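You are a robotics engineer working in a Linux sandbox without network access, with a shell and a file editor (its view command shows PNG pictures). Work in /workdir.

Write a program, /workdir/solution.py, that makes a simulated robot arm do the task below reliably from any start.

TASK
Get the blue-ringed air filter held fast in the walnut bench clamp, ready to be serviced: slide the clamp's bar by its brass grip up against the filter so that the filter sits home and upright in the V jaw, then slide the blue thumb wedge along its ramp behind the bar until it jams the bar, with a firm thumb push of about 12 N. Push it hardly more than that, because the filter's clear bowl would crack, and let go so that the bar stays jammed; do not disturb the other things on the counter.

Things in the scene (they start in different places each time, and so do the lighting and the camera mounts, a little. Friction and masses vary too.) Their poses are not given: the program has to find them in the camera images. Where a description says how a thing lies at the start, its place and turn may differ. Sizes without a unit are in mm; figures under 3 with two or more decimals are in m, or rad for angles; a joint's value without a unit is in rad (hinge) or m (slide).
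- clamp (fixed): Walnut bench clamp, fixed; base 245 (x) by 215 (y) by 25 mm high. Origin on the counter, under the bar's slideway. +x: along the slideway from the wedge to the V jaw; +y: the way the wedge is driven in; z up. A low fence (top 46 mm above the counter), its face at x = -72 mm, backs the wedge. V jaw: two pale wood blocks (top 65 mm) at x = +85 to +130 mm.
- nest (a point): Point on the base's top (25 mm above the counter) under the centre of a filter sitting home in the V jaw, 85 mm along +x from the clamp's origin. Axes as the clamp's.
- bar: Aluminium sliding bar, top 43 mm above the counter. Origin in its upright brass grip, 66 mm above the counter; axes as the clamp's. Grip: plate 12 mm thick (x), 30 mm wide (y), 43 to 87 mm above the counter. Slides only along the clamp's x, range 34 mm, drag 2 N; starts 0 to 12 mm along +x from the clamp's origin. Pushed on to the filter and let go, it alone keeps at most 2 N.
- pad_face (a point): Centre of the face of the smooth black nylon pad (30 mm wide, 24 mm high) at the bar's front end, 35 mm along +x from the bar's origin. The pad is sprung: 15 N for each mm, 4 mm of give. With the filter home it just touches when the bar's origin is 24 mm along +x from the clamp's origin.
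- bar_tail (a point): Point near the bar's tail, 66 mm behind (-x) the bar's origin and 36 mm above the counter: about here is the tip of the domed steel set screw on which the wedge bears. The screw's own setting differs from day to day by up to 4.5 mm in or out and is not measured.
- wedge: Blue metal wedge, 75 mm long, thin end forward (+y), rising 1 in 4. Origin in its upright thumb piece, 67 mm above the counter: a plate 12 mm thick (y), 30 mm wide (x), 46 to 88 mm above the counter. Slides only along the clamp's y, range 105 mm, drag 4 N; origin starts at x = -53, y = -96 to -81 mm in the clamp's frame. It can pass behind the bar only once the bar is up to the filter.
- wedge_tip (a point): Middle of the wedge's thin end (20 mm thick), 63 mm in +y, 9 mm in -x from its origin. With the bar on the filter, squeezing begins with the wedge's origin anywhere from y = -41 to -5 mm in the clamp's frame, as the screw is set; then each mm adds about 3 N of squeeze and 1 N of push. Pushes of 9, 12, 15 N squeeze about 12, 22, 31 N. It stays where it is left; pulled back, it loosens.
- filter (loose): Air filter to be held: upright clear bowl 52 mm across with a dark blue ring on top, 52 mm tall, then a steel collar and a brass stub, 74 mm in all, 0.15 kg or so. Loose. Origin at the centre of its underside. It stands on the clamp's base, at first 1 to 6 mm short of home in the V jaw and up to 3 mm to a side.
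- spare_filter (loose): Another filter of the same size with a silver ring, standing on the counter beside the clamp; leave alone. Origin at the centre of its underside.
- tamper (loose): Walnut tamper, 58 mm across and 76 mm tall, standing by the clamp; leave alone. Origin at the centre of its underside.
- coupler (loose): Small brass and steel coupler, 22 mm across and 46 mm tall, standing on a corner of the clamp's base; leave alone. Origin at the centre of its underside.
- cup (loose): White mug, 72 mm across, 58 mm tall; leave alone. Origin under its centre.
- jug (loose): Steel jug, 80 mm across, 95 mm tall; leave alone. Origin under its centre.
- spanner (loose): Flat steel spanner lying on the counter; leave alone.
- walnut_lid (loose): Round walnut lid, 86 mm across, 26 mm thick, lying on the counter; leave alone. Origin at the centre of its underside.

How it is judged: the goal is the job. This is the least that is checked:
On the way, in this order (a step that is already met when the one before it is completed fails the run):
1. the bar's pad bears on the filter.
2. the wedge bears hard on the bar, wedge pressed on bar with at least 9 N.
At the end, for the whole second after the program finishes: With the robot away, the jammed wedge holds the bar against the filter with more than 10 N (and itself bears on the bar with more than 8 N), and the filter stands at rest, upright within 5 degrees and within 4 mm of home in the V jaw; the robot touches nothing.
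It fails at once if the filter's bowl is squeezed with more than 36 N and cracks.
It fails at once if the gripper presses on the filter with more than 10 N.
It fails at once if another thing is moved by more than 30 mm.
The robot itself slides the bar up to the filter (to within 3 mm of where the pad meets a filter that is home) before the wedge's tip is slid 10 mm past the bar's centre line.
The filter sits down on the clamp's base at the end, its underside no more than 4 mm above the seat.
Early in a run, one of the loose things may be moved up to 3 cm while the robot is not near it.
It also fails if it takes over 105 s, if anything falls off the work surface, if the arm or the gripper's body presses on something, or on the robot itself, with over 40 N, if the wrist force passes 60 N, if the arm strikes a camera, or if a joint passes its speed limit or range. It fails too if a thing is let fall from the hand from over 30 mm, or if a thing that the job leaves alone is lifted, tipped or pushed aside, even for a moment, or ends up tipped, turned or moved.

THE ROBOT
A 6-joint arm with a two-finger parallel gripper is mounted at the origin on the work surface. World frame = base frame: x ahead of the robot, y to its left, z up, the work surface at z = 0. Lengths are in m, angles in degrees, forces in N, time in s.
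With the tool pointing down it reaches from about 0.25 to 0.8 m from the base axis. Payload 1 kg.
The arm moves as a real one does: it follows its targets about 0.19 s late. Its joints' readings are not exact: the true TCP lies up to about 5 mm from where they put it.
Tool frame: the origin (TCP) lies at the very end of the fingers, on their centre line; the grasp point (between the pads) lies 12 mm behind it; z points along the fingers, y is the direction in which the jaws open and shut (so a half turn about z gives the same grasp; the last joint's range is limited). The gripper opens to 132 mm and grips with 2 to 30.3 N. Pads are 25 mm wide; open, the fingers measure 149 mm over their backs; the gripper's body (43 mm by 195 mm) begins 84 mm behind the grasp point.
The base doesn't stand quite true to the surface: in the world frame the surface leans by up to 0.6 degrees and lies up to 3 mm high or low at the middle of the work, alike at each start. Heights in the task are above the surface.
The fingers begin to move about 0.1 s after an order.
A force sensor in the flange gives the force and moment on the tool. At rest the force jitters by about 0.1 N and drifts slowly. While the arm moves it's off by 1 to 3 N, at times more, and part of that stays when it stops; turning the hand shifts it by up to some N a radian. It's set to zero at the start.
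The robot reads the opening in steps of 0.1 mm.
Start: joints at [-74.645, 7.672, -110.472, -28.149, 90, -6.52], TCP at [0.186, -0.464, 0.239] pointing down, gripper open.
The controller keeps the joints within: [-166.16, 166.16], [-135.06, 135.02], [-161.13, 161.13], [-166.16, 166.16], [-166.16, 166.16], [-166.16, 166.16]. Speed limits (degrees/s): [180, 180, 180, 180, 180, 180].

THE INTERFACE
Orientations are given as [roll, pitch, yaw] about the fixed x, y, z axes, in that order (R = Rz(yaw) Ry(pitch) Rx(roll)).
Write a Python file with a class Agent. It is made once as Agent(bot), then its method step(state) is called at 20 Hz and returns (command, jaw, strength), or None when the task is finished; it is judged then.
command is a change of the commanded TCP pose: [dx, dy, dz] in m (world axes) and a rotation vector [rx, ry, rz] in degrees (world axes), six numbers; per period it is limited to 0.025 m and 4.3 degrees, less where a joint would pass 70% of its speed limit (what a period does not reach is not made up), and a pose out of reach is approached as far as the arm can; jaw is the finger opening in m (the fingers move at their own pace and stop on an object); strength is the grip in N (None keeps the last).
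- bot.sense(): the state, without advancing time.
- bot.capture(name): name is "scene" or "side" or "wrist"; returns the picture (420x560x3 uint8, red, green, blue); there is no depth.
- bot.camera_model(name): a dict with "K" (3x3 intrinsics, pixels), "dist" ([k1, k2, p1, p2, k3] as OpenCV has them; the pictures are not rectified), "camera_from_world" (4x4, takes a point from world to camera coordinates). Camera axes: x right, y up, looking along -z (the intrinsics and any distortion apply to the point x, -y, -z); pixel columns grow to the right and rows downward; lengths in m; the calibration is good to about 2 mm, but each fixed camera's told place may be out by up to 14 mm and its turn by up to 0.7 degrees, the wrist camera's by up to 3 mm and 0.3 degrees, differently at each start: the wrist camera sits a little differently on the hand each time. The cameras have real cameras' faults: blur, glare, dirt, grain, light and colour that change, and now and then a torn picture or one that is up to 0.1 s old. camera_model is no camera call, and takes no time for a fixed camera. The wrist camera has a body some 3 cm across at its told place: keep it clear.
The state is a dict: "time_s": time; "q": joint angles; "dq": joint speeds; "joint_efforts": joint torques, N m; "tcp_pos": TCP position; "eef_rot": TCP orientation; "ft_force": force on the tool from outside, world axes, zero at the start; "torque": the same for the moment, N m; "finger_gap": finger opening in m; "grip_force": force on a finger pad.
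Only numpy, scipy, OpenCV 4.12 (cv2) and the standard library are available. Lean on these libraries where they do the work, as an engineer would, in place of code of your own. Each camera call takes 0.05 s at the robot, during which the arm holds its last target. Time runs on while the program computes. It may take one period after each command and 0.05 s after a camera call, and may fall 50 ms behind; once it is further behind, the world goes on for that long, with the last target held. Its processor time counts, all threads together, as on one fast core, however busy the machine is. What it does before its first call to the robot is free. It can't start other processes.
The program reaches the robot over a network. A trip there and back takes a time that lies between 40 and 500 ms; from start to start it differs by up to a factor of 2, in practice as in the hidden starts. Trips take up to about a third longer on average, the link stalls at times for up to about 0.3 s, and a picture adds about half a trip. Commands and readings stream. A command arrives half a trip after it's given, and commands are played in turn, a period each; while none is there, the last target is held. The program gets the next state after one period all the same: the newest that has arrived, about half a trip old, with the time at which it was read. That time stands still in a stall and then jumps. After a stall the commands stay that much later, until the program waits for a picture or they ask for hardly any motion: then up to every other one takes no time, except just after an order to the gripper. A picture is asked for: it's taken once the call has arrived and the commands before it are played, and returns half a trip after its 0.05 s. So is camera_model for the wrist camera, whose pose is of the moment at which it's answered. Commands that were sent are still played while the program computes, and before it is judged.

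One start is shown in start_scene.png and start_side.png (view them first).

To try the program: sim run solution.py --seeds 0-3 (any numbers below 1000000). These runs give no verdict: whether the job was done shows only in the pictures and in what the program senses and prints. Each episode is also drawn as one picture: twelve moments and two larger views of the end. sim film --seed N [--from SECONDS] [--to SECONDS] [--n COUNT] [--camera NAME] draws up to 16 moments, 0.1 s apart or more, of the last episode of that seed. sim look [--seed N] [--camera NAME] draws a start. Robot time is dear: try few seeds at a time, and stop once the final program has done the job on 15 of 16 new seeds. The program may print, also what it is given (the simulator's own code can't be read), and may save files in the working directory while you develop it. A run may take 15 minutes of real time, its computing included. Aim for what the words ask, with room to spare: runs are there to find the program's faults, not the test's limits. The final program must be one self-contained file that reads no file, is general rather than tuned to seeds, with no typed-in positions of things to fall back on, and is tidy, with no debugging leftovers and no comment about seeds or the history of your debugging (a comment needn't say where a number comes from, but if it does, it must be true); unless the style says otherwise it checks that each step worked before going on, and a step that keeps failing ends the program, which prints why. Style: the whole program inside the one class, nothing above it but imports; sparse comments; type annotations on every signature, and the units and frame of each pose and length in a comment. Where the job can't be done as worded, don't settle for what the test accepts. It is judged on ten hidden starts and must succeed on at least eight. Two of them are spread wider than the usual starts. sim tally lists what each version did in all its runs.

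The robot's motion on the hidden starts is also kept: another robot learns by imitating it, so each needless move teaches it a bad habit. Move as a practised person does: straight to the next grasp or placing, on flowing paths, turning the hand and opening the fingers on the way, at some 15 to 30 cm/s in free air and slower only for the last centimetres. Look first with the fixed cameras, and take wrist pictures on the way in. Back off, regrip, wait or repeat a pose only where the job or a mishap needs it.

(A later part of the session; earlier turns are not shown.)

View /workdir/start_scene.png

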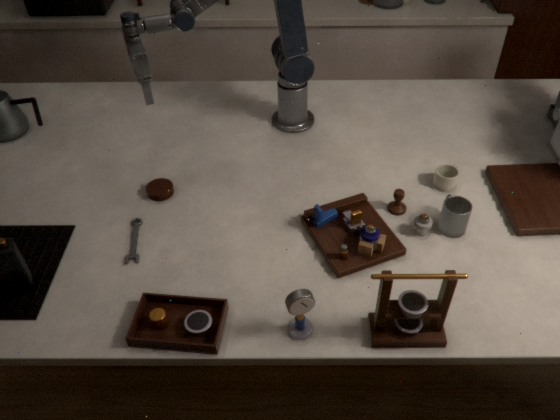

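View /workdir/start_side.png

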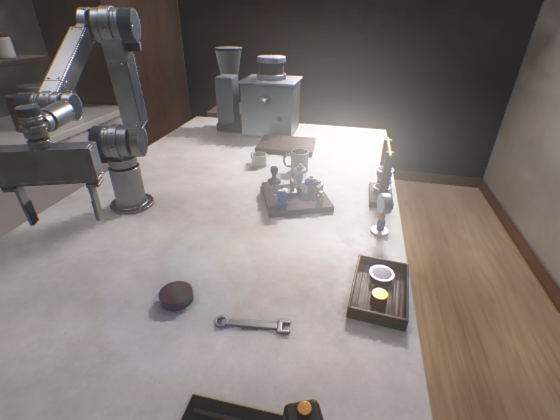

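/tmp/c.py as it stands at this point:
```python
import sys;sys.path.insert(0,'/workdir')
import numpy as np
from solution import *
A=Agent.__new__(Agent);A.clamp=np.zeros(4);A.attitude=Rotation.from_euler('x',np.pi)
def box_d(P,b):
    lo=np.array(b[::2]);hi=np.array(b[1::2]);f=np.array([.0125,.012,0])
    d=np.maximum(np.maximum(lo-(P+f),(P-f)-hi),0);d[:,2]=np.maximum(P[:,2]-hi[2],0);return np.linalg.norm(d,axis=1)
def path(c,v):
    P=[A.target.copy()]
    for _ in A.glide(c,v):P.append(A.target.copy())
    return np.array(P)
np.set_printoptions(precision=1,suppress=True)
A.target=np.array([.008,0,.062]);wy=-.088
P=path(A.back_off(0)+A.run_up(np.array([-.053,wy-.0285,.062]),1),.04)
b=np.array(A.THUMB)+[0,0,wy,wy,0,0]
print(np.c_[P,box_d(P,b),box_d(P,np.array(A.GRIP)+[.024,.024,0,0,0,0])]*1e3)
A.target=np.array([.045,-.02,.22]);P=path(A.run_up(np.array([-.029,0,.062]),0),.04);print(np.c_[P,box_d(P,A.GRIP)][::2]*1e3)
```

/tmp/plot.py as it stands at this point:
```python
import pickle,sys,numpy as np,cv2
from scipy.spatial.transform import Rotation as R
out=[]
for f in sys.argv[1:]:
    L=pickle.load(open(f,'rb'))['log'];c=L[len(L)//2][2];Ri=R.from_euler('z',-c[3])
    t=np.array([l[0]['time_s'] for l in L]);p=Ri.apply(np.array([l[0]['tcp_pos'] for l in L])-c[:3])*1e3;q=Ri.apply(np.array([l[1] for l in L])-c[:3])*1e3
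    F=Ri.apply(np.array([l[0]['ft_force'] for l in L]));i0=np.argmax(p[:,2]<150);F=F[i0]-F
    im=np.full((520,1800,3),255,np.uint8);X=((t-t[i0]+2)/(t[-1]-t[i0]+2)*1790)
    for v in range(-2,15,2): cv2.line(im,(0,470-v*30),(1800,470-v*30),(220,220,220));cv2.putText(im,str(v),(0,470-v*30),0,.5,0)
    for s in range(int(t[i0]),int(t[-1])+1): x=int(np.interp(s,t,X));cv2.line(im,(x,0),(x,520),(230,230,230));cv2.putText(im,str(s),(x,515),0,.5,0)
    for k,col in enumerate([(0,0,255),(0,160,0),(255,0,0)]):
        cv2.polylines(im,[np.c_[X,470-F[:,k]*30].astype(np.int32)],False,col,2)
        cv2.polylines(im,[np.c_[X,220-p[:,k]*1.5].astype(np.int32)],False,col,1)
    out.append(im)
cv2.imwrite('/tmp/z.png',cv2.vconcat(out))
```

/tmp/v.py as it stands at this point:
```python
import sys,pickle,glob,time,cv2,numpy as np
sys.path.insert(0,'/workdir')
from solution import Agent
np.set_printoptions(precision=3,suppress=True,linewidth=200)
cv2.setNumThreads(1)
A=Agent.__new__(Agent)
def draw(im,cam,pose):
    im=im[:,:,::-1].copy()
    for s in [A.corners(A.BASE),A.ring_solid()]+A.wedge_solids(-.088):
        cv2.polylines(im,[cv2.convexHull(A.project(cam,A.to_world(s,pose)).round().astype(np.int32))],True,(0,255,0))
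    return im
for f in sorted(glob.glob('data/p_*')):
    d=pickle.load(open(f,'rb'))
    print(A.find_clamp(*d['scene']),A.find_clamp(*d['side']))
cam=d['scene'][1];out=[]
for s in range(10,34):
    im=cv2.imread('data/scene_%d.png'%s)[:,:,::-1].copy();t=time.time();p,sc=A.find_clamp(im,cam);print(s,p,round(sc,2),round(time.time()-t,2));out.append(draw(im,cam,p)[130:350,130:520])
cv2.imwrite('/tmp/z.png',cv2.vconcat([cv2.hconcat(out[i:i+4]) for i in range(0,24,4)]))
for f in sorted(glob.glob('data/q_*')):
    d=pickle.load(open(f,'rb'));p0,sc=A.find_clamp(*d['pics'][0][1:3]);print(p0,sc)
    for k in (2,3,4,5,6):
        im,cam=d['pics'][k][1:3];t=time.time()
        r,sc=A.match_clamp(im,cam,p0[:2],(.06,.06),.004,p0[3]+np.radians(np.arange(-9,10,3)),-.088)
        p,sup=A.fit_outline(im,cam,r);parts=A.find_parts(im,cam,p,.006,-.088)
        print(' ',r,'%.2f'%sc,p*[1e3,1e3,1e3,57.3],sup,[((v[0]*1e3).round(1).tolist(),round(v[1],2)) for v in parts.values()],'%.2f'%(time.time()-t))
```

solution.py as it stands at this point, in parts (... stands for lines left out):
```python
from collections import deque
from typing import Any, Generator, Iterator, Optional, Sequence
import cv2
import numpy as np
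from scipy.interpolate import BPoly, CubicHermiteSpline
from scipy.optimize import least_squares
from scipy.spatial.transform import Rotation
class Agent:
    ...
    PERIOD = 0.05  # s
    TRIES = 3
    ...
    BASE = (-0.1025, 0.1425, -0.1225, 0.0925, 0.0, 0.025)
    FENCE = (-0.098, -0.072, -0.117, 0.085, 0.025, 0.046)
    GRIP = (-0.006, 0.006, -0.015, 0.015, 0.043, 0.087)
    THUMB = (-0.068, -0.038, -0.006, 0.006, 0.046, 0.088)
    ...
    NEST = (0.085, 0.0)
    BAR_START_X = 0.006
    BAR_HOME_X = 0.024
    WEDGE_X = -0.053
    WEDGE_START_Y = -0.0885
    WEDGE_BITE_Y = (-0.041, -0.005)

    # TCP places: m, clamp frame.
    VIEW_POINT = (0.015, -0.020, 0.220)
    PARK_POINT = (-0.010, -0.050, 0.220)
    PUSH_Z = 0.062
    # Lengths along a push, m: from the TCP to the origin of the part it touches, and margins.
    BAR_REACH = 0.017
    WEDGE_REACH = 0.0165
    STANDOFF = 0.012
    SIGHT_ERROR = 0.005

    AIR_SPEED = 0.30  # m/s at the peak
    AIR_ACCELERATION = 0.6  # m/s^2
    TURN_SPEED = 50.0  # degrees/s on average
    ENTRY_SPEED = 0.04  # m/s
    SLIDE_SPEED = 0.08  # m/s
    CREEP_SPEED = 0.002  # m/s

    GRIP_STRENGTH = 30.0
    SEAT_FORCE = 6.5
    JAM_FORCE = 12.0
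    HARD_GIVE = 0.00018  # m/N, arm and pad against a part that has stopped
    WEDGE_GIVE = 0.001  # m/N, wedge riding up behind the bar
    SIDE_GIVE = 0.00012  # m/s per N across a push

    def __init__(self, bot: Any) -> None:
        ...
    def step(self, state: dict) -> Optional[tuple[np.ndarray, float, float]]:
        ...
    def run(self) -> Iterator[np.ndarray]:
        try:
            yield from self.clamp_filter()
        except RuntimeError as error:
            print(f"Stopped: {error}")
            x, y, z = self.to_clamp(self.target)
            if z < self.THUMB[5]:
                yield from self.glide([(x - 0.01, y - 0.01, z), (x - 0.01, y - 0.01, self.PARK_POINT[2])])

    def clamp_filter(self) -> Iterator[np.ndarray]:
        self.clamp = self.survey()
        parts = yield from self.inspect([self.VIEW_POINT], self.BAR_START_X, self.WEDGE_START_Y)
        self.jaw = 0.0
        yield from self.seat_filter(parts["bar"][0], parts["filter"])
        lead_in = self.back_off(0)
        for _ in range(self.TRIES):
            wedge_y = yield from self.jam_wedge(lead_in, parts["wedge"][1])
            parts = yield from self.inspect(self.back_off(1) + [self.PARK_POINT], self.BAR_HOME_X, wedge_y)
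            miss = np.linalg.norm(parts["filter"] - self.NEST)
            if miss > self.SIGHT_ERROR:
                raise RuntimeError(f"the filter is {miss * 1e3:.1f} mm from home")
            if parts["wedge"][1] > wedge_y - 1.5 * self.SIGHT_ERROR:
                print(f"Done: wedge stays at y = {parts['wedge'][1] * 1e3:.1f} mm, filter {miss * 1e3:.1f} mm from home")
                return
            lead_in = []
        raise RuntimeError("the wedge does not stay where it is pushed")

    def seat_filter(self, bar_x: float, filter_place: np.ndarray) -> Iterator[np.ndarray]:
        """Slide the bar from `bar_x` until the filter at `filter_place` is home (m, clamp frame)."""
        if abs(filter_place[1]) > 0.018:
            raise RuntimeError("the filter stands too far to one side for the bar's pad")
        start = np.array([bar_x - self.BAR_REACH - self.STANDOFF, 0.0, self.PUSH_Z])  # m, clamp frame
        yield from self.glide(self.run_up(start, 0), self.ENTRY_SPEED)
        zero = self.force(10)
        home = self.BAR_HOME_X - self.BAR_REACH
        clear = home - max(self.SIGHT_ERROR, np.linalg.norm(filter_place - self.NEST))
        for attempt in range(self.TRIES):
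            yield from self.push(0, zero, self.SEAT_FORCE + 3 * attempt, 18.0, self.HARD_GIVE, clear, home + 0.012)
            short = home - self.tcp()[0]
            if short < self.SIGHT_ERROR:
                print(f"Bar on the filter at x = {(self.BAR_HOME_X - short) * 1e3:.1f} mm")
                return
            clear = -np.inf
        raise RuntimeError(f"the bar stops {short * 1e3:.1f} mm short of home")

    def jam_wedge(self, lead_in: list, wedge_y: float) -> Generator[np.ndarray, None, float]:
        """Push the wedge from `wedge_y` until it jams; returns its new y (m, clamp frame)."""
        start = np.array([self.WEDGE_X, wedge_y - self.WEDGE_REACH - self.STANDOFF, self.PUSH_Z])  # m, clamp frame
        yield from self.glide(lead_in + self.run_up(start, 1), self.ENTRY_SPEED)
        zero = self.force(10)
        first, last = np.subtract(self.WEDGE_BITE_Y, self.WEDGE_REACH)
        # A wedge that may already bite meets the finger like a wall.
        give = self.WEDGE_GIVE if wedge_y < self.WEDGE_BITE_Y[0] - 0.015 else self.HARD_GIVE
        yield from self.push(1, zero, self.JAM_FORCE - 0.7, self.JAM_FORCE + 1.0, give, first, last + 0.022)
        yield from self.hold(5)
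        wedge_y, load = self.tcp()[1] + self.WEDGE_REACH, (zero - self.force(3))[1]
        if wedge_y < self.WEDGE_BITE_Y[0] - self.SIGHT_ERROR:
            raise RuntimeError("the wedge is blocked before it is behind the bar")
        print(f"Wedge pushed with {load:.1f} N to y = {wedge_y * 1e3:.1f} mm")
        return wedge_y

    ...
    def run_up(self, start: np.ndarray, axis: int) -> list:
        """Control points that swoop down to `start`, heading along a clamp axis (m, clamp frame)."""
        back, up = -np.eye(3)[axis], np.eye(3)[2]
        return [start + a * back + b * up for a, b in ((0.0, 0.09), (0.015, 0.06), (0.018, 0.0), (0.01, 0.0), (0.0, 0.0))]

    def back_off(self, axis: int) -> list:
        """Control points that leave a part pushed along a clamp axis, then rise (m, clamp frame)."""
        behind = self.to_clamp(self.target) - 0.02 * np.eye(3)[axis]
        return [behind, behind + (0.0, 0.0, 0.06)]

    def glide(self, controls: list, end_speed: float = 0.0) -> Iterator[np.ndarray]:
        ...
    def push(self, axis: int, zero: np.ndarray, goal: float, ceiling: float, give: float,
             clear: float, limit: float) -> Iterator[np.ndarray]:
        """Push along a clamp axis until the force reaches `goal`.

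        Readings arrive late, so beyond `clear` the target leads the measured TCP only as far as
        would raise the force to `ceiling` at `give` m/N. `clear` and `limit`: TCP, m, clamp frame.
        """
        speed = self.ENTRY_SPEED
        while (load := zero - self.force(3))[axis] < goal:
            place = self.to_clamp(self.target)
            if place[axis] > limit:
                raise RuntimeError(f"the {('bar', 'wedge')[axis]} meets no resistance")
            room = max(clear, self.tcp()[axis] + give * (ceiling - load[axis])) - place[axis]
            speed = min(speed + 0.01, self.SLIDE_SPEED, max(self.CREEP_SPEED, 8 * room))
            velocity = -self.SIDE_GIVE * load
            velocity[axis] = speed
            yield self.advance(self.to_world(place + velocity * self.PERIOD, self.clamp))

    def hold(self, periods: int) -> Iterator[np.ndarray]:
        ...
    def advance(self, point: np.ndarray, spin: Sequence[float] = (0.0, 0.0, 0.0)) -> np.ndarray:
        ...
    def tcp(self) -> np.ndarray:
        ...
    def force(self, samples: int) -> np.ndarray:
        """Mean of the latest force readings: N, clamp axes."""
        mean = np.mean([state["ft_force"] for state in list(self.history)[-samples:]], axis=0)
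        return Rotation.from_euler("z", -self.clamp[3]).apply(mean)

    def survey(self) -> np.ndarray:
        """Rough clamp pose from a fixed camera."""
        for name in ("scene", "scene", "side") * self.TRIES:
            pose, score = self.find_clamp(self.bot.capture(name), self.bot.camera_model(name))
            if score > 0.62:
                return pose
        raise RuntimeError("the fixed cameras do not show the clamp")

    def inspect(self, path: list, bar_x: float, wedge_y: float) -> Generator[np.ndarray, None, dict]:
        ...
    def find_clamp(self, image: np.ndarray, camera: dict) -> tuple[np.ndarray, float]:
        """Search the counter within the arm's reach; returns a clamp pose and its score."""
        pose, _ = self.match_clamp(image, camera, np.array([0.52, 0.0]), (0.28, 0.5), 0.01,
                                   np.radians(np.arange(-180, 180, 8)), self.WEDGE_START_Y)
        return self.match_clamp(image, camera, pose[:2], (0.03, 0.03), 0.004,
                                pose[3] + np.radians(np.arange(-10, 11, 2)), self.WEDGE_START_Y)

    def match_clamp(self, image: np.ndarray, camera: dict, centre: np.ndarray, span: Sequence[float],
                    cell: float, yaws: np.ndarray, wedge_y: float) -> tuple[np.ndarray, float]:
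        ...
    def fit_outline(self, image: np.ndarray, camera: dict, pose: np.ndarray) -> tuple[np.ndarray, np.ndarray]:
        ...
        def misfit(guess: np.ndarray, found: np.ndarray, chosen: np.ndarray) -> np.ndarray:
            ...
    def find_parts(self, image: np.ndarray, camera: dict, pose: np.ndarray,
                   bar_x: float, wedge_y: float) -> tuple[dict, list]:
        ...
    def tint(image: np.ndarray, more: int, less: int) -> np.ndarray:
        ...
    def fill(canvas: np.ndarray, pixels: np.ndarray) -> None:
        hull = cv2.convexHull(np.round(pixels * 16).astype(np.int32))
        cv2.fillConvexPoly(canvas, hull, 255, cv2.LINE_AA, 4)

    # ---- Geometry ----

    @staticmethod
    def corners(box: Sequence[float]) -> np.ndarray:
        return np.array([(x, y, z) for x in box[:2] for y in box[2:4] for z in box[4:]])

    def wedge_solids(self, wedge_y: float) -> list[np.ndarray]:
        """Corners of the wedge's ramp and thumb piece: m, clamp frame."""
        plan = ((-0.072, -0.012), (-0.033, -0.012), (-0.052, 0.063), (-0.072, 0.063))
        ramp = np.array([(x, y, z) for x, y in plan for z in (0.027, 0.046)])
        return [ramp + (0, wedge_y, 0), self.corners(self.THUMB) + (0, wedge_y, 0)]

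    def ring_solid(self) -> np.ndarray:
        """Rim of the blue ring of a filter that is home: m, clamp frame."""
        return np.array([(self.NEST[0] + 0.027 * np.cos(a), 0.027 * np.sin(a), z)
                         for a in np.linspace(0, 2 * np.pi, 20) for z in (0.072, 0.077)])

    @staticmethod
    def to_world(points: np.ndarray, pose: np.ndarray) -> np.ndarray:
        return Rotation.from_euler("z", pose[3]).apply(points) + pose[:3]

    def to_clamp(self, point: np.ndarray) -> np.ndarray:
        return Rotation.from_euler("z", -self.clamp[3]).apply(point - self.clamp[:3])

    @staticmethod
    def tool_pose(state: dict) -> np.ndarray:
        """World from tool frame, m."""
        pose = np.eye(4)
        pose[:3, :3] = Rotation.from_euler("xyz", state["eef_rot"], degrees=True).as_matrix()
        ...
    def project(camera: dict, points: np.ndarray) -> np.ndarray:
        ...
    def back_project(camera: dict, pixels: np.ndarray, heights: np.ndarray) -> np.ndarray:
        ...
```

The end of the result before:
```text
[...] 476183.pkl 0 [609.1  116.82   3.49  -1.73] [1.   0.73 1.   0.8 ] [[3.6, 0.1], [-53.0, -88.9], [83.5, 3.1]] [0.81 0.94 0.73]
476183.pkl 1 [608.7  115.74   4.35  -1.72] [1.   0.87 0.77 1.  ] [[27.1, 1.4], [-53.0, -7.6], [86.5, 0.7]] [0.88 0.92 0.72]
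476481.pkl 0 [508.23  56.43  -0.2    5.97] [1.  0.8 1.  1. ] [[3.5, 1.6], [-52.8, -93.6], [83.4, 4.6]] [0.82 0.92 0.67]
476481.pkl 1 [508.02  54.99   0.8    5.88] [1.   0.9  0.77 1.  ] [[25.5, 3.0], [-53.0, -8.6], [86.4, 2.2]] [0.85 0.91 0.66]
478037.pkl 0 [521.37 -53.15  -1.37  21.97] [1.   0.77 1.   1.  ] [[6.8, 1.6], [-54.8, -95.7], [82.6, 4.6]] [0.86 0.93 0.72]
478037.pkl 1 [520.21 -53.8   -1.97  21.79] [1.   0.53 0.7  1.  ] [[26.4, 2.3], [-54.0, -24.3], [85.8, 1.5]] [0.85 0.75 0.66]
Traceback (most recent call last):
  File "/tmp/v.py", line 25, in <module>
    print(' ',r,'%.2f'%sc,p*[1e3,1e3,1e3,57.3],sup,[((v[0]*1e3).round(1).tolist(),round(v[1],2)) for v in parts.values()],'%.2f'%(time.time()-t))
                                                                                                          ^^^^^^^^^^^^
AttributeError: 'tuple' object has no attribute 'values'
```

```bash
cd /workdir; python3 - <<'E'
s=open('solution.py').read()
s=s.replace("BAR_REACH = 0.017","BAR_REACH = 0.018").replace("SEAT_FORCE = 6.5","SEAT_FORCE = 6.0")
s=s.replace("""            yield from self.push(0, zero, self.SEAT_FORCE + 3 * attempt, 18.0, self.HARD_GIVE, clear, home + 0.012)
""","""            goal = self.SEAT_FORCE + 3 * attempt
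            yield from self.push(0, zero, goal, goal + 8.0, self.HARD_GIVE, clear, home + 0.012)
""")
s=s.replace("min(speed + 0.01,","min(speed + 0.003,")
s=s.replace("""        behind = self.to_clamp(self.target) - 0.02 * np.eye(3)[axis]
        return [behind, behind + (0.0, 0.0, 0.06)]""","""        behind = self.to_clamp(self.target) - 0.015 * np.eye(3)[axis]
        return [behind, behind, behind + (0.0, 0.0, 0.07)]""")
open('solution.py','w').write(s)
E
python3 /tmp/c.py | head -32 | awk 'NR%2'
cat > /tmp/s.py <<'E'
import pickle,sys,numpy as np
from scipy.spatial.transform import Rotation as R
for f in sys.argv[1:]:
    L=pickle.load(open(f,'rb'))['log'];c=L[len(L)//2][2];Ri=R.from_euler('z',-c[3])
    t=np.array([l[0]['time_s'] for l in L]);p=Ri.apply(np.array([l[0]['tcp_pos'] for l in L])-c[:3])*1e3
    F=-Ri.apply(np.array([l[0]['ft_force'] for l in L]));n=np.arange(len(t))
    ib=np.argmin(p[:,1]+1e3*(p[:,2]>110));z0=F[ib-8:ib+2].mean(0);F=F-z0;Fs=np.convolve(F[:,1],np.ones(4)/4,'same')
    ip=ib+np.argmax(Fs[ib:]);sl=(n>ib)&(n<ip)&(p[:,1]>-75)&(p[:,1]<-60);k=ib+np.max(np.flatnonzero(Fs[ib:ip]<F[sl,1].mean()+.8))
    low=(n<ib)&(p[:,2]<70)
    print(f[-10:],'barpeak %.1f'%F[low,0].max(),'drag %.1f'%F[sl,1].mean(),'pre-knee %.1f'%F[k-10:k-2,1].mean(),'peak %.1f'%Fs[ip],'side',F[ip,[0,2]].round(1),'after %.1f'%F[-12:,1].mean(),'bite mm %.1f'%(p[k:ip+8,1].max()-p[k,1]),'max stall %.2f'%np.diff(t[low]).max())
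E
cat solution.py devtail.py > dev.py; sim run dev.py --seeds 100-105 | grep -v match; python3 /tmp/s.py $(ls -t data/r_* | head -10);python3 /tmp/plot.py $(ls -t data/r_* | head -3)
```

View /tmp/z.png

```text
[[   8.     0.    62.    77.6    0. ]
 [   5.5   -0.    62.    76.5    0. ]
 [  -0.8   -0.6   64.8   73.7    6.3]
 [  -5.7   -4.6   73.6   68.3   11.2]
 [ -10.2  -12.6   84.5   59.4   15.7]
 [ -15.3  -24.1   95.3   47.6   22.4]
 [ -21.2  -38.8  104.9   35.7   34.2]
 [ -27.7  -56.   111.8   27.6   50.6]
 [ -34.4  -74.6  115.    27.    68.2]
 [ -40.9  -93.2  113.1   25.1   85. ]
 [ -46.5 -109.5  105.4   17.8   99.2]
 [ -50.3 -120.7   93.    15.6  109.2]
 [ -52.2 -125.8   79.1   19.8  114.4]
 [ -52.9 -125.    67.3   19.   114.1]
 [ -53.  -119.1   62.1   13.1  109.1]
[[ 45.  -20.  220.  135.6]
seed 100: ran (17.68 s, 0.17 s of it while the program computed)
  peaks (forces smoothed over 0.04 s; joint_speed as a share of its limit): {'wrist_N': 14.39, 'joint_speed': 0.2}
  printed:
      fit [648.5   8.8   1.  -44.1] [1. 1. 1. 1.]
      parts [[1.9, 0.1], [-54.0, -89.5], [84.3, 0.0]] [0.84 0.88 0.72]
    Bar on the filter at x = 26.0 mm
    Wedge pushed with 12.1 N to y = -13.7 mm
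      fit [648.    7.9   2.4 -44.1] [1.   1.   0.77 1.  ]
      parts [[25.5, 0.7], [-53.0, -14.7], [85.7, -0.0]] [0.89 0.9  0.68]
    Done: wedge stays at y = -14.7 mm, filter 0.7 mm from home
    /workdir/data/r_213560121.pkl
seed 101: ran (18.87 s, 0.17 s of it while the program computed)
  peaks (forces smoothed over 0.04 s; joint_speed as a share of its limit): {'wrist_N': 16.85, 'joint_speed': 0.19}
  printed:
      fit [ 5.518e+02 -1.389e+02  3.000e-01  8.000e+00] [1.   0.83 1.   1.  ]
      parts [[7.7, 2.4], [-53.0, -81.9], [82.0, 4.0]] [0.85 0.93 0.71]
    Bar on the filter at x = 27.2 mm
    Wedge pushed with 11.5 N to y = -4.4 mm
      fit [ 551.  -138.9    0.9    7.9] [1.   0.83 0.77 1.  ]
      parts [[26.3, 3.0], [-53.0, -7.2], [86.4, 1.4]] [0.87 0.93 0.68]
    Done: wedge stays at y = -7.2 mm, filter 2.0 mm from home
    /workdir/data/r_213560911.pkl
seed 102: ran (15.91 s, 0.12 s of it while the program computed)
  peaks (forces smoothed over 0.04 s; joint_speed as a share of its limit): {'wrist_N': 14.62, 'joint_speed': 0.23}
  printed:
      fit [580.7 123.   -1.9  -7.4] [1. 1. 1. 1.]
      parts [[10.8, 0.6], [-54.0, -92.2], [83.5, 0.8]] [0.85 0.95 0.73]
    Bar on the filter at x = 23.1 mm
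    Wedge pushed with 12.0 N to y = -26.5 mm
      fit [580.1 122.1  -1.3  -7.5] [1.   0.97 0.73 0.73]
      parts [[26.3, 2.2], [-53.0, -28.3], [85.7, 0.7]] [0.85 0.85 0.69]
    Done: wedge stays at y = -28.3 mm, filter 1.0 mm from home
    /workdir/data/r_213559020.pkl
seed 103: ran (17.42 s, 0.12 s of it while the program computed)
  peaks (forces smoothed over 0.04 s; joint_speed as a share of its limit): {'wrist_N': 13.67, 'joint_speed': 0.22}
  printed:
      fit [509.9  23.3  -0.6  40. ] [1.   1.   0.93 1.  ]
      parts [[5.2, 1.7], [-51.9, -85.7], [85.0, -0.0]] [0.84 0.92 0.69]
    Bar on the filter at x = 27.4 mm
    Wedge pushed with 11.8 N to y = -18.4 mm
      fit [ 5.091e+02  2.240e+01 -1.000e-01  3.980e+01] [1.   1.   0.77 1.  ]
      parts [[28.6, 2.1], [-51.0, -22.1], [86.4, 1.5]] [0.9  0.9  0.68]
    Done: wedge stays at y = -22.1 mm, filter 2.0 mm from home
    /workdir/data/r_213560185.pkl
seed 104: ran (16.64 s, 0.12 s of it while the program computed)
  peaks (forces smoothed over 0.04 s; joint_speed as a share of its limit): {'wrist_N': 14.41, 'joint_speed': 0.21}
  printed:
      fit [603.5  25.4   1.3 -27.4] [1.   0.97 1.   1.  ]
      parts [[7.7, 0.7], [-54.0, -84.8], [82.0, 1.6]] [0.83 0.91 0.7 ]
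    Bar on the filter at x = 25.5 mm
    Wedge pushed with 11.3 N to y = -28.5 mm
      fit [603.4  24.6   2.6 -27.5] [1.   0.97 0.8  0.97]
      parts [[26.3, 1.4], [-53.0, -30.3], [85.7, 0.7]] [0.86 0.87 0.66]
    Done: wedge stays at y = -30.3 mm, filter 1.0 mm from home
    /workdir/data/r_213570060.pkl
seed 105: ran (16.74 s, 0.12 s of it while the program computed)
  peaks (forces smoothed over 0.04 s; joint_speed as a share of its limit): {'wrist_N': 15.4, 'joint_speed': 0.23}
  printed:
      fit [546.6  68.9   0.6 -15.7] [1.   0.97 1.   1.  ]
      parts [[5.2, 0.8], [-53.0, -87.6], [82.1, -1.4]] [0.86 0.94 0.72]
    Bar on the filter at x = 24.0 mm
    Wedge pushed with 11.5 N to y = -21.7 mm
      fit [546.2  67.6   1.5 -15.8] [1.   0.93 0.8  1.  ]
      parts [[26.3, 0.7], [-53.0, -25.4], [85.7, -0.0]] [0.88 0.9  0.68]
    Done: wedge stays at y = -25.4 mm, filter 0.7 mm from home
    /workdir/data/r_213571177.pkl
seed 100 drawn, picture: /workdir/pics/film_21_100.png
seed 101 drawn, picture: /workdir/pics/film_21_101.png
seed 102 drawn, picture: /workdir/pics/film_21_102.png
seed 103 drawn, picture: /workdir/pics/film_21_103.png
seed 104 drawn, picture: /workdir/pics/film_21_104.png
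seed 105 drawn, picture: /workdir/pics/film_21_105.png
6 run
571177.pkl barpeak 13.2 drag 4.4 pre-knee 4.1 peak 11.6 side [ 0.9 -5. ] after 0.1 bite mm 7.1 max stall 0.08
570060.pkl barpeak 12.3 drag 3.9 pre-knee 4.0 peak 11.2 side [-0.9 -3.8] after -0.5 bite mm 6.8 max stall 0.07
560911.pkl barpeak 14.7 drag 3.9 pre-knee 4.1 peak 11.2 side [-3.3  4.6] after -0.7 bite mm 6.7 max stall 0.28
560185.pkl barpeak 11.1 drag 4.3 pre-knee 4.4 peak 11.9 side [-2.1  6.5] after -0.2 bite mm 7.3 max stall 0.08
560121.pkl barpeak 11.1 drag 3.9 pre-knee 4.2 peak 11.8 side [ 0.1 -6.6] after -0.6 bite mm 7.0 max stall 0.08
559020.pkl barpeak 12.2 drag 4.6 pre-knee 4.4 peak 12.4 side [ 5.5 -1.2] after 0.3 bite mm 6.6 max stall 0.08
478037.pkl barpeak 15.1 drag 4.3 pre-knee 4.1 peak 11.9 side [-2.7  6.3] after -0.1 bite mm 6.8 max stall 0.16
476481.pkl barpeak 16.3 drag 4.5 pre-knee 4.6 peak 12.1 side [-0.6 -0.7] after 0.1 bite mm 6.9 max stall 0.12
476183.pkl barpeak 18.9 drag 3.9 pre-knee 4.4 peak 11.2 side [ 2.3 -2.4] after -0.1 bite mm 6.5 max stall 0.24
474711.pkl barpeak 15.0 drag 4.2 pre-knee 4.7 peak 11.3 side [0.6 5.6] after 0.4 bite mm 6.7 max stall 0.08
```

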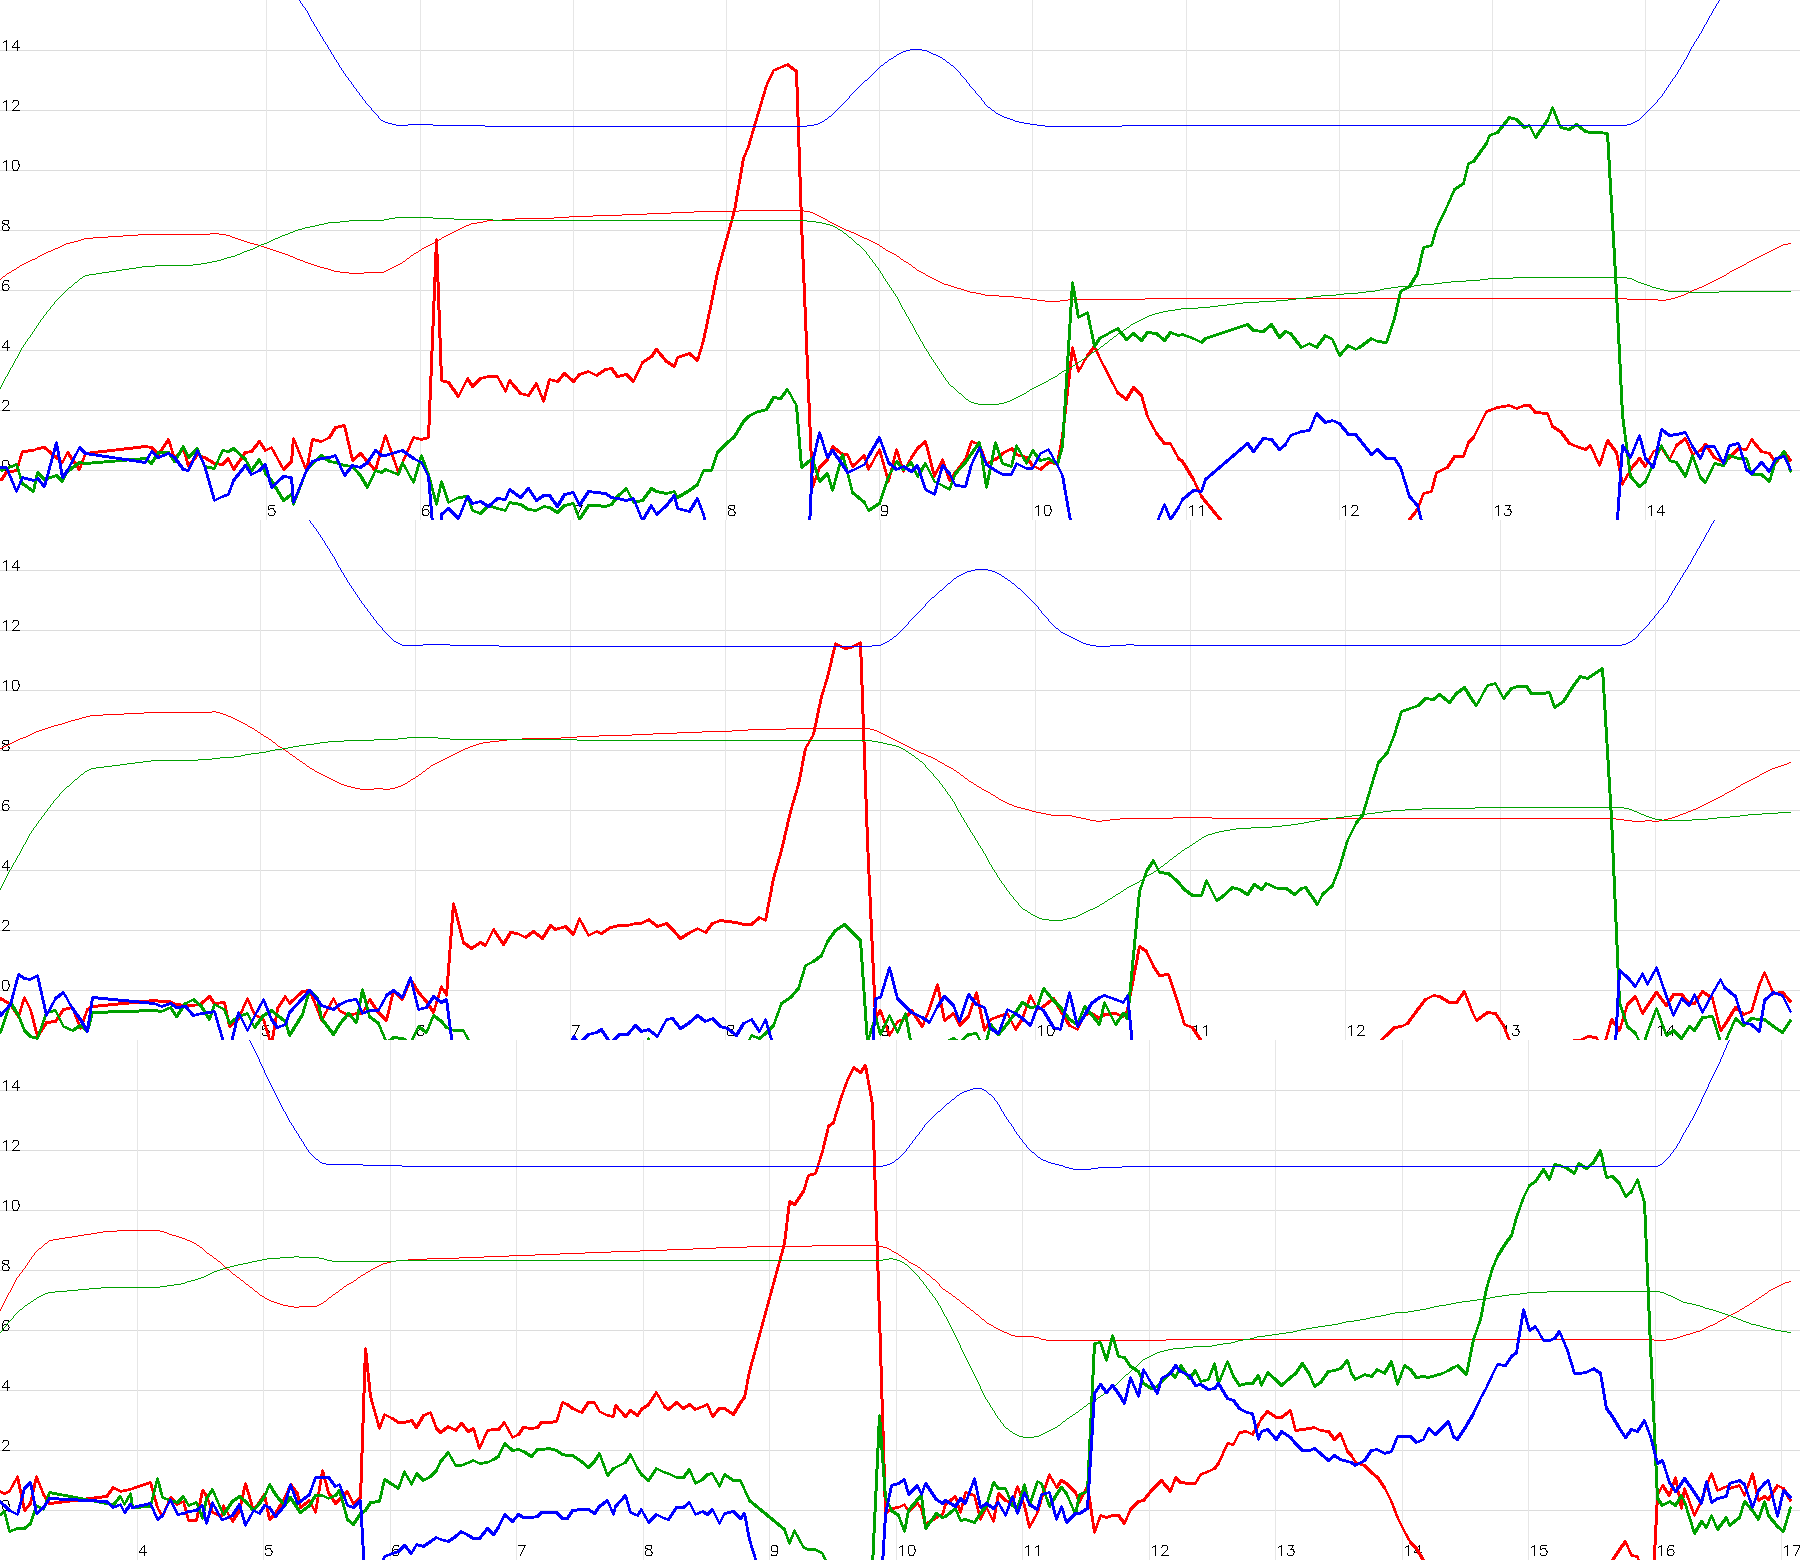

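```bash
cd /workdir; python3 - <<'E'
s=open('solution.py').read()
s=s.replace('''"""Mean of the latest force readings: N, clamp axes."""
        mean = np.mean(''','''"""Median of the latest force readings: N, clamp axes."""
        median = np.median(''').replace(".apply(mean)",".apply(median)")
s=s.replace('''        for name in ("scene", "scene", "side") * self.TRIES:
            pose, score = self.find_clamp(self.bot.capture(name), self.bot.camera_model(name))
            if score > 0.62:
                return pose
        raise RuntimeError("the fixed cameras do not show the clamp")
''','''        best, best_score = None, 0.5
        for name in ("scene", "scene", "side", "scene", "side"):
            pose, score = self.find_clamp(self.bot.capture(name), self.bot.camera_model(name))
            if score > 0.65:
                return pose
            if score > best_score:
                best, best_score = pose, score
        if best is None:
            raise RuntimeError("the fixed cameras do not show the clamp")
        return best
''')
s=s.replace("self.JAM_FORCE - 0.7,","self.JAM_FORCE - 0.5,")
s=s.replace('''                print(f"Done: wedge stays at y = {parts['wedge'][1] * 1e3:.1f} mm, filter {miss * 1e3:.1f} mm from home")''','''                print(f"Done: wedge at y = {parts['wedge'][1] * 1e3:.1f} mm, filter {miss * 1e3:.1f} mm from home")''')
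s=s.replace('''        return [start + a * back + b * up for a, b in ((0.0, 0.09), (0.015, 0.06), (0.018, 0.0), (0.01, 0.0), (0.0, 0.0))]''','''        swoop = ((0.0, 0.09), (0.015, 0.06), (0.018, 0.0), (0.01, 0.0), (0.0, 0.0))
        return [start + behind * back + above * up for behind, above in swoop]''')
s=s.replace('''        home = self.BAR_HOME_X - self.BAR_REACH
''','''        home = self.BAR_HOME_X - self.BAR_REACH  # TCP x: m, clamp frame
''').replace('''self.WEDGE_BITE_Y, self.WEDGE_REACH)
''','''self.WEDGE_BITE_Y, self.WEDGE_REACH)  # TCP y: m, clamp frame
''').replace('''            x, y, z = self.to_clamp(self.target)
''','''            x, y, z = self.to_clamp(self.target)  # m, clamp frame
''').replace('''    def corners(box: Sequence[float]) -> np.ndarray:
''','''    def corners(box: Sequence[float]) -> np.ndarray:
        """Corners of a box, bottom and top in turn: m, the box's frame."""
''').replace('''    def to_world(points: np.ndarray, pose: np.ndarray) -> np.ndarray:
''','''    def to_world(points: np.ndarray, pose: np.ndarray) -> np.ndarray:
        """From the frame of a clamp pose to the world frame, m."""
''').replace('''    def to_clamp(self, point: np.ndarray) -> np.ndarray:
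''','''    def to_clamp(self, point: np.ndarray) -> np.ndarray:
        """From the world frame to the clamp frame, m."""
''').replace('''"""Search the counter within the arm's reach; returns a clamp pose and its score."""''','''"""Search the counter within reach (m, world frame); returns a clamp pose and its score."""''')
open('solution.py','w').write(s)
E
awk 'length>120{print FILENAME": "FNR}' solution.py
(cat solution.py devtail.py; cat <<'E'
    n = 0
    def inspect(s, *a):
        parts = yield from super().inspect(*a); s.n += 1
        if s.n == 2: s.true = parts['wedge'][1]; s.SIGHT_ERROR_ = 1
        return parts
    def jam_wedge(s, *a):
        y = yield from super().jam_wedge(*a)
        return y + (0.012 if s.n == 1 else 0)
E
) > dev.py; sim run dev.py --seeds 106 | grep -v match;python3 /tmp/plot.py $(ls -t data/r_* | head -1)
for s in $(seq 200 259); do f=$(sim look --seed $s --camera scene | awk '{print $2}'); mv $f data/scene_$s.png; done
python3 - <<'E'
import pickle,glob,cv2,numpy as np
from solution import Agent
A=Agent.__new__(Agent);cam=pickle.load(open(sorted(glob.glob('data/p_*'))[0],'rb'))['scene'][1]
r=[(s,*A.find_clamp(cv2.imread('data/scene_%d.png'%s)[:,:,::-1].copy(),cam)) for s in range(200,260)]
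P=np.array([x[1] for x in r]);print(P.min(0),P.max(0));print([(x[0],round(x[2],2),x[1].round(2).tolist()) for x in sorted(r,key=lambda x:x[2])[:6]])
print([(x[0],x[1].round(2).tolist()) for x in sorted(r,key=lambda x:-abs(x[1][3]))[:4]])
E
```

View /tmp/z.png

```text
solution.py: 301
seed 106: ran (29.52 s, 0.17 s of it while the program computed)
  peaks (forces smoothed over 0.04 s; joint_speed as a share of its limit): {'wrist_N': 14.4, 'joint_speed': 0.18}
  printed:
      fit [ 601.7 -148.5    1.5    5. ] [1.  0.9 1.  1. ]
      parts [[12.4, 1.4], [-51.9, -93.1], [85.0, -0.8]] [0.85 0.94 0.77]
    Bar on the filter at x = 25.2 mm
    Wedge pushed with 11.6 N to y = 0.7 mm
      fit [ 601.2 -149.8    2.4    4.9] [1.   0.9  0.77 1.  ]
      parts [[26.3, 1.4], [-52.0, -1.2], [86.4, 0.7]] [0.87 0.92 0.72]
    Wedge pushed with 12.0 N to y = 3.3 mm
      fit [ 601.4 -149.5    2.6    4.9] [1.   0.87 0.77 1.  ]
      parts [[27.1, 1.4], [-52.0, 0.5], [86.5, 0.7]] [0.86 0.92 0.72]
    Done: wedge at y = 0.5 mm, filter 1.6 mm from home
    /workdir/data/r_213627007.pkl
seed 106 drawn, picture: /workdir/pics/film_22_106.png
1 run
[ 0.494      -0.19        0.         -0.87266463] [0.664      0.232      0.         0.80285146]
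[(241, 0.73, [0.64, -0.01, 0.0, -0.1]), (243, 0.74, [0.63, 0.09, 0.0, 0.49]), (228, 0.74, [0.66, 0.09, 0.0, -0.35]), (210, 0.75, [0.55, -0.04, 0.0, -0.21]), (209, 0.76, [0.64, 0.05, 0.0, -0.66]), (208, 0.77, [0.61, 0.1, 0.0, 0.38])]
[(245, [0.57, -0.11, 0.0, -0.87]), (219, [0.54, -0.0, 0.0, 0.8]), (220, [0.56, -0.0, 0.0, 0.7]), (209, [0.64, 0.05, 0.0, -0.66])]
```

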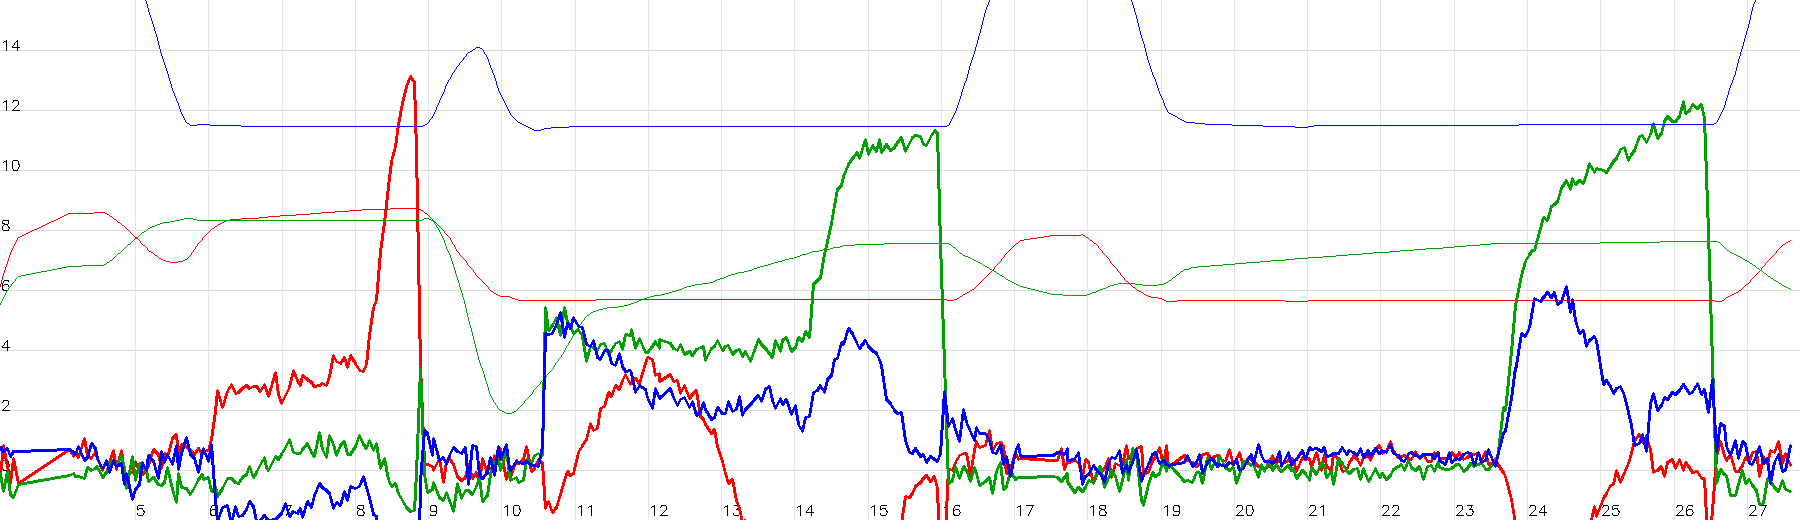

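```bash
cd /workdir; (cat solution.py devtail.py; cat <<'E'
    def jam_wedge(s, *a):
        y = yield from super().jam_wedge(*a)
        s.bot.capture('wrist'); print(s.force(3))
        yield from s.glide([s.to_clamp(s.target)-(0,.006,0)]); yield from s.hold(8)
        for k in range(3):
            s.bot.capture('wrist'); yield from s.hold(30)
        return y
E
) > dev.py; sim run dev.py --seeds 102 | grep -v match; cat > /tmp/r.py <<'E'
import sys,pickle,glob,cv2,numpy as np
sys.path.insert(0,'/workdir')
from solution import Agent
A=Agent.__new__(Agent);d=pickle.load(open(sys.argv[1],'rb'));L=d['log'];c=L[len(L)//2][2];row=[]
for n,im,st,_ in [p for p in d['pics'] if p[0]=='wrist'][1:5]:
    cam={**d['wrist'],'camera_from_world':d['mount']@np.linalg.inv(A.tool_pose(st))}
    xs=np.arange(-80,20,.2)/1e3;ys=np.arange(100,-50,-.2)/1e3;X,Y=np.meshgrid(xs,ys)
    uv=A.project(cam,A.to_world(np.c_[X.ravel(),Y.ravel(),np.full(X.size,.044)],c)).reshape(*X.shape,2).astype(np.float32)
    row.append(cv2.remap(im[:,:,::-1].copy(),uv,None,cv2.INTER_CUBIC))
g=[r.astype(np.float32).mean(2) for r in row]
def sh(a,b,y0,y1,x0,x1):
    m=cv2.matchTemplate(b[y0-20:y1+20,x0-10:x1+10],a[y0:y1,x0:x1],cv2.TM_CCOEFF_NORMED);p=cv2.minMaxLoc(m)[3];return (p[0]-10)*.2,-(p[1]-20)*.2
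for b in g[1:]: print('wedge',sh(g[0],b,270,380,30,160),'guide',sh(g[0],b,360,430,260,480))
cv2.imwrite('/tmp/z.png',cv2.hconcat(row))
E
python3 /tmp/r.py $(ls -t data/r_* | head -1)
```

View /tmp/z.png

```text
seed 102: ran (22.52 s, 0.16 s of it while the program computed)
  peaks (forces smoothed over 0.04 s; joint_speed as a share of its limit): {'wrist_N': 14.85, 'joint_speed': 0.23}
  printed:
      fit [580.7 123.   -2.   -7.4] [1. 1. 1. 1.]
      parts [[10.8, 0.6], [-54.0, -92.2], [83.5, 0.1]] [0.85 0.95 0.73]
    Bar on the filter at x = 23.1 mm
    Wedge pushed with 11.8 N to y = -26.4 mm
    [ -5.0669595  -12.13906639   1.26344424]
      fit [579.7 123.5  -1.5  -7.3] [1.   0.97 0.77 1.  ]
      parts [[26.3, 1.4], [-53.0, -28.2], [85.7, 0.7]] [0.86 0.85 0.69]
    Done: wedge at y = -28.2 mm, filter 1.0 mm from home
    /workdir/data/r_213777331.pkl
seed 102 drawn, picture: /workdir/pics/film_23_102.png
1 run
wedge (0.0, 0.0) guide (0.0, 0.0)
wedge (0.0, 0.0) guide (0.0, 0.0)
wedge (0.0, 0.0) guide (0.0, 0.0)
```

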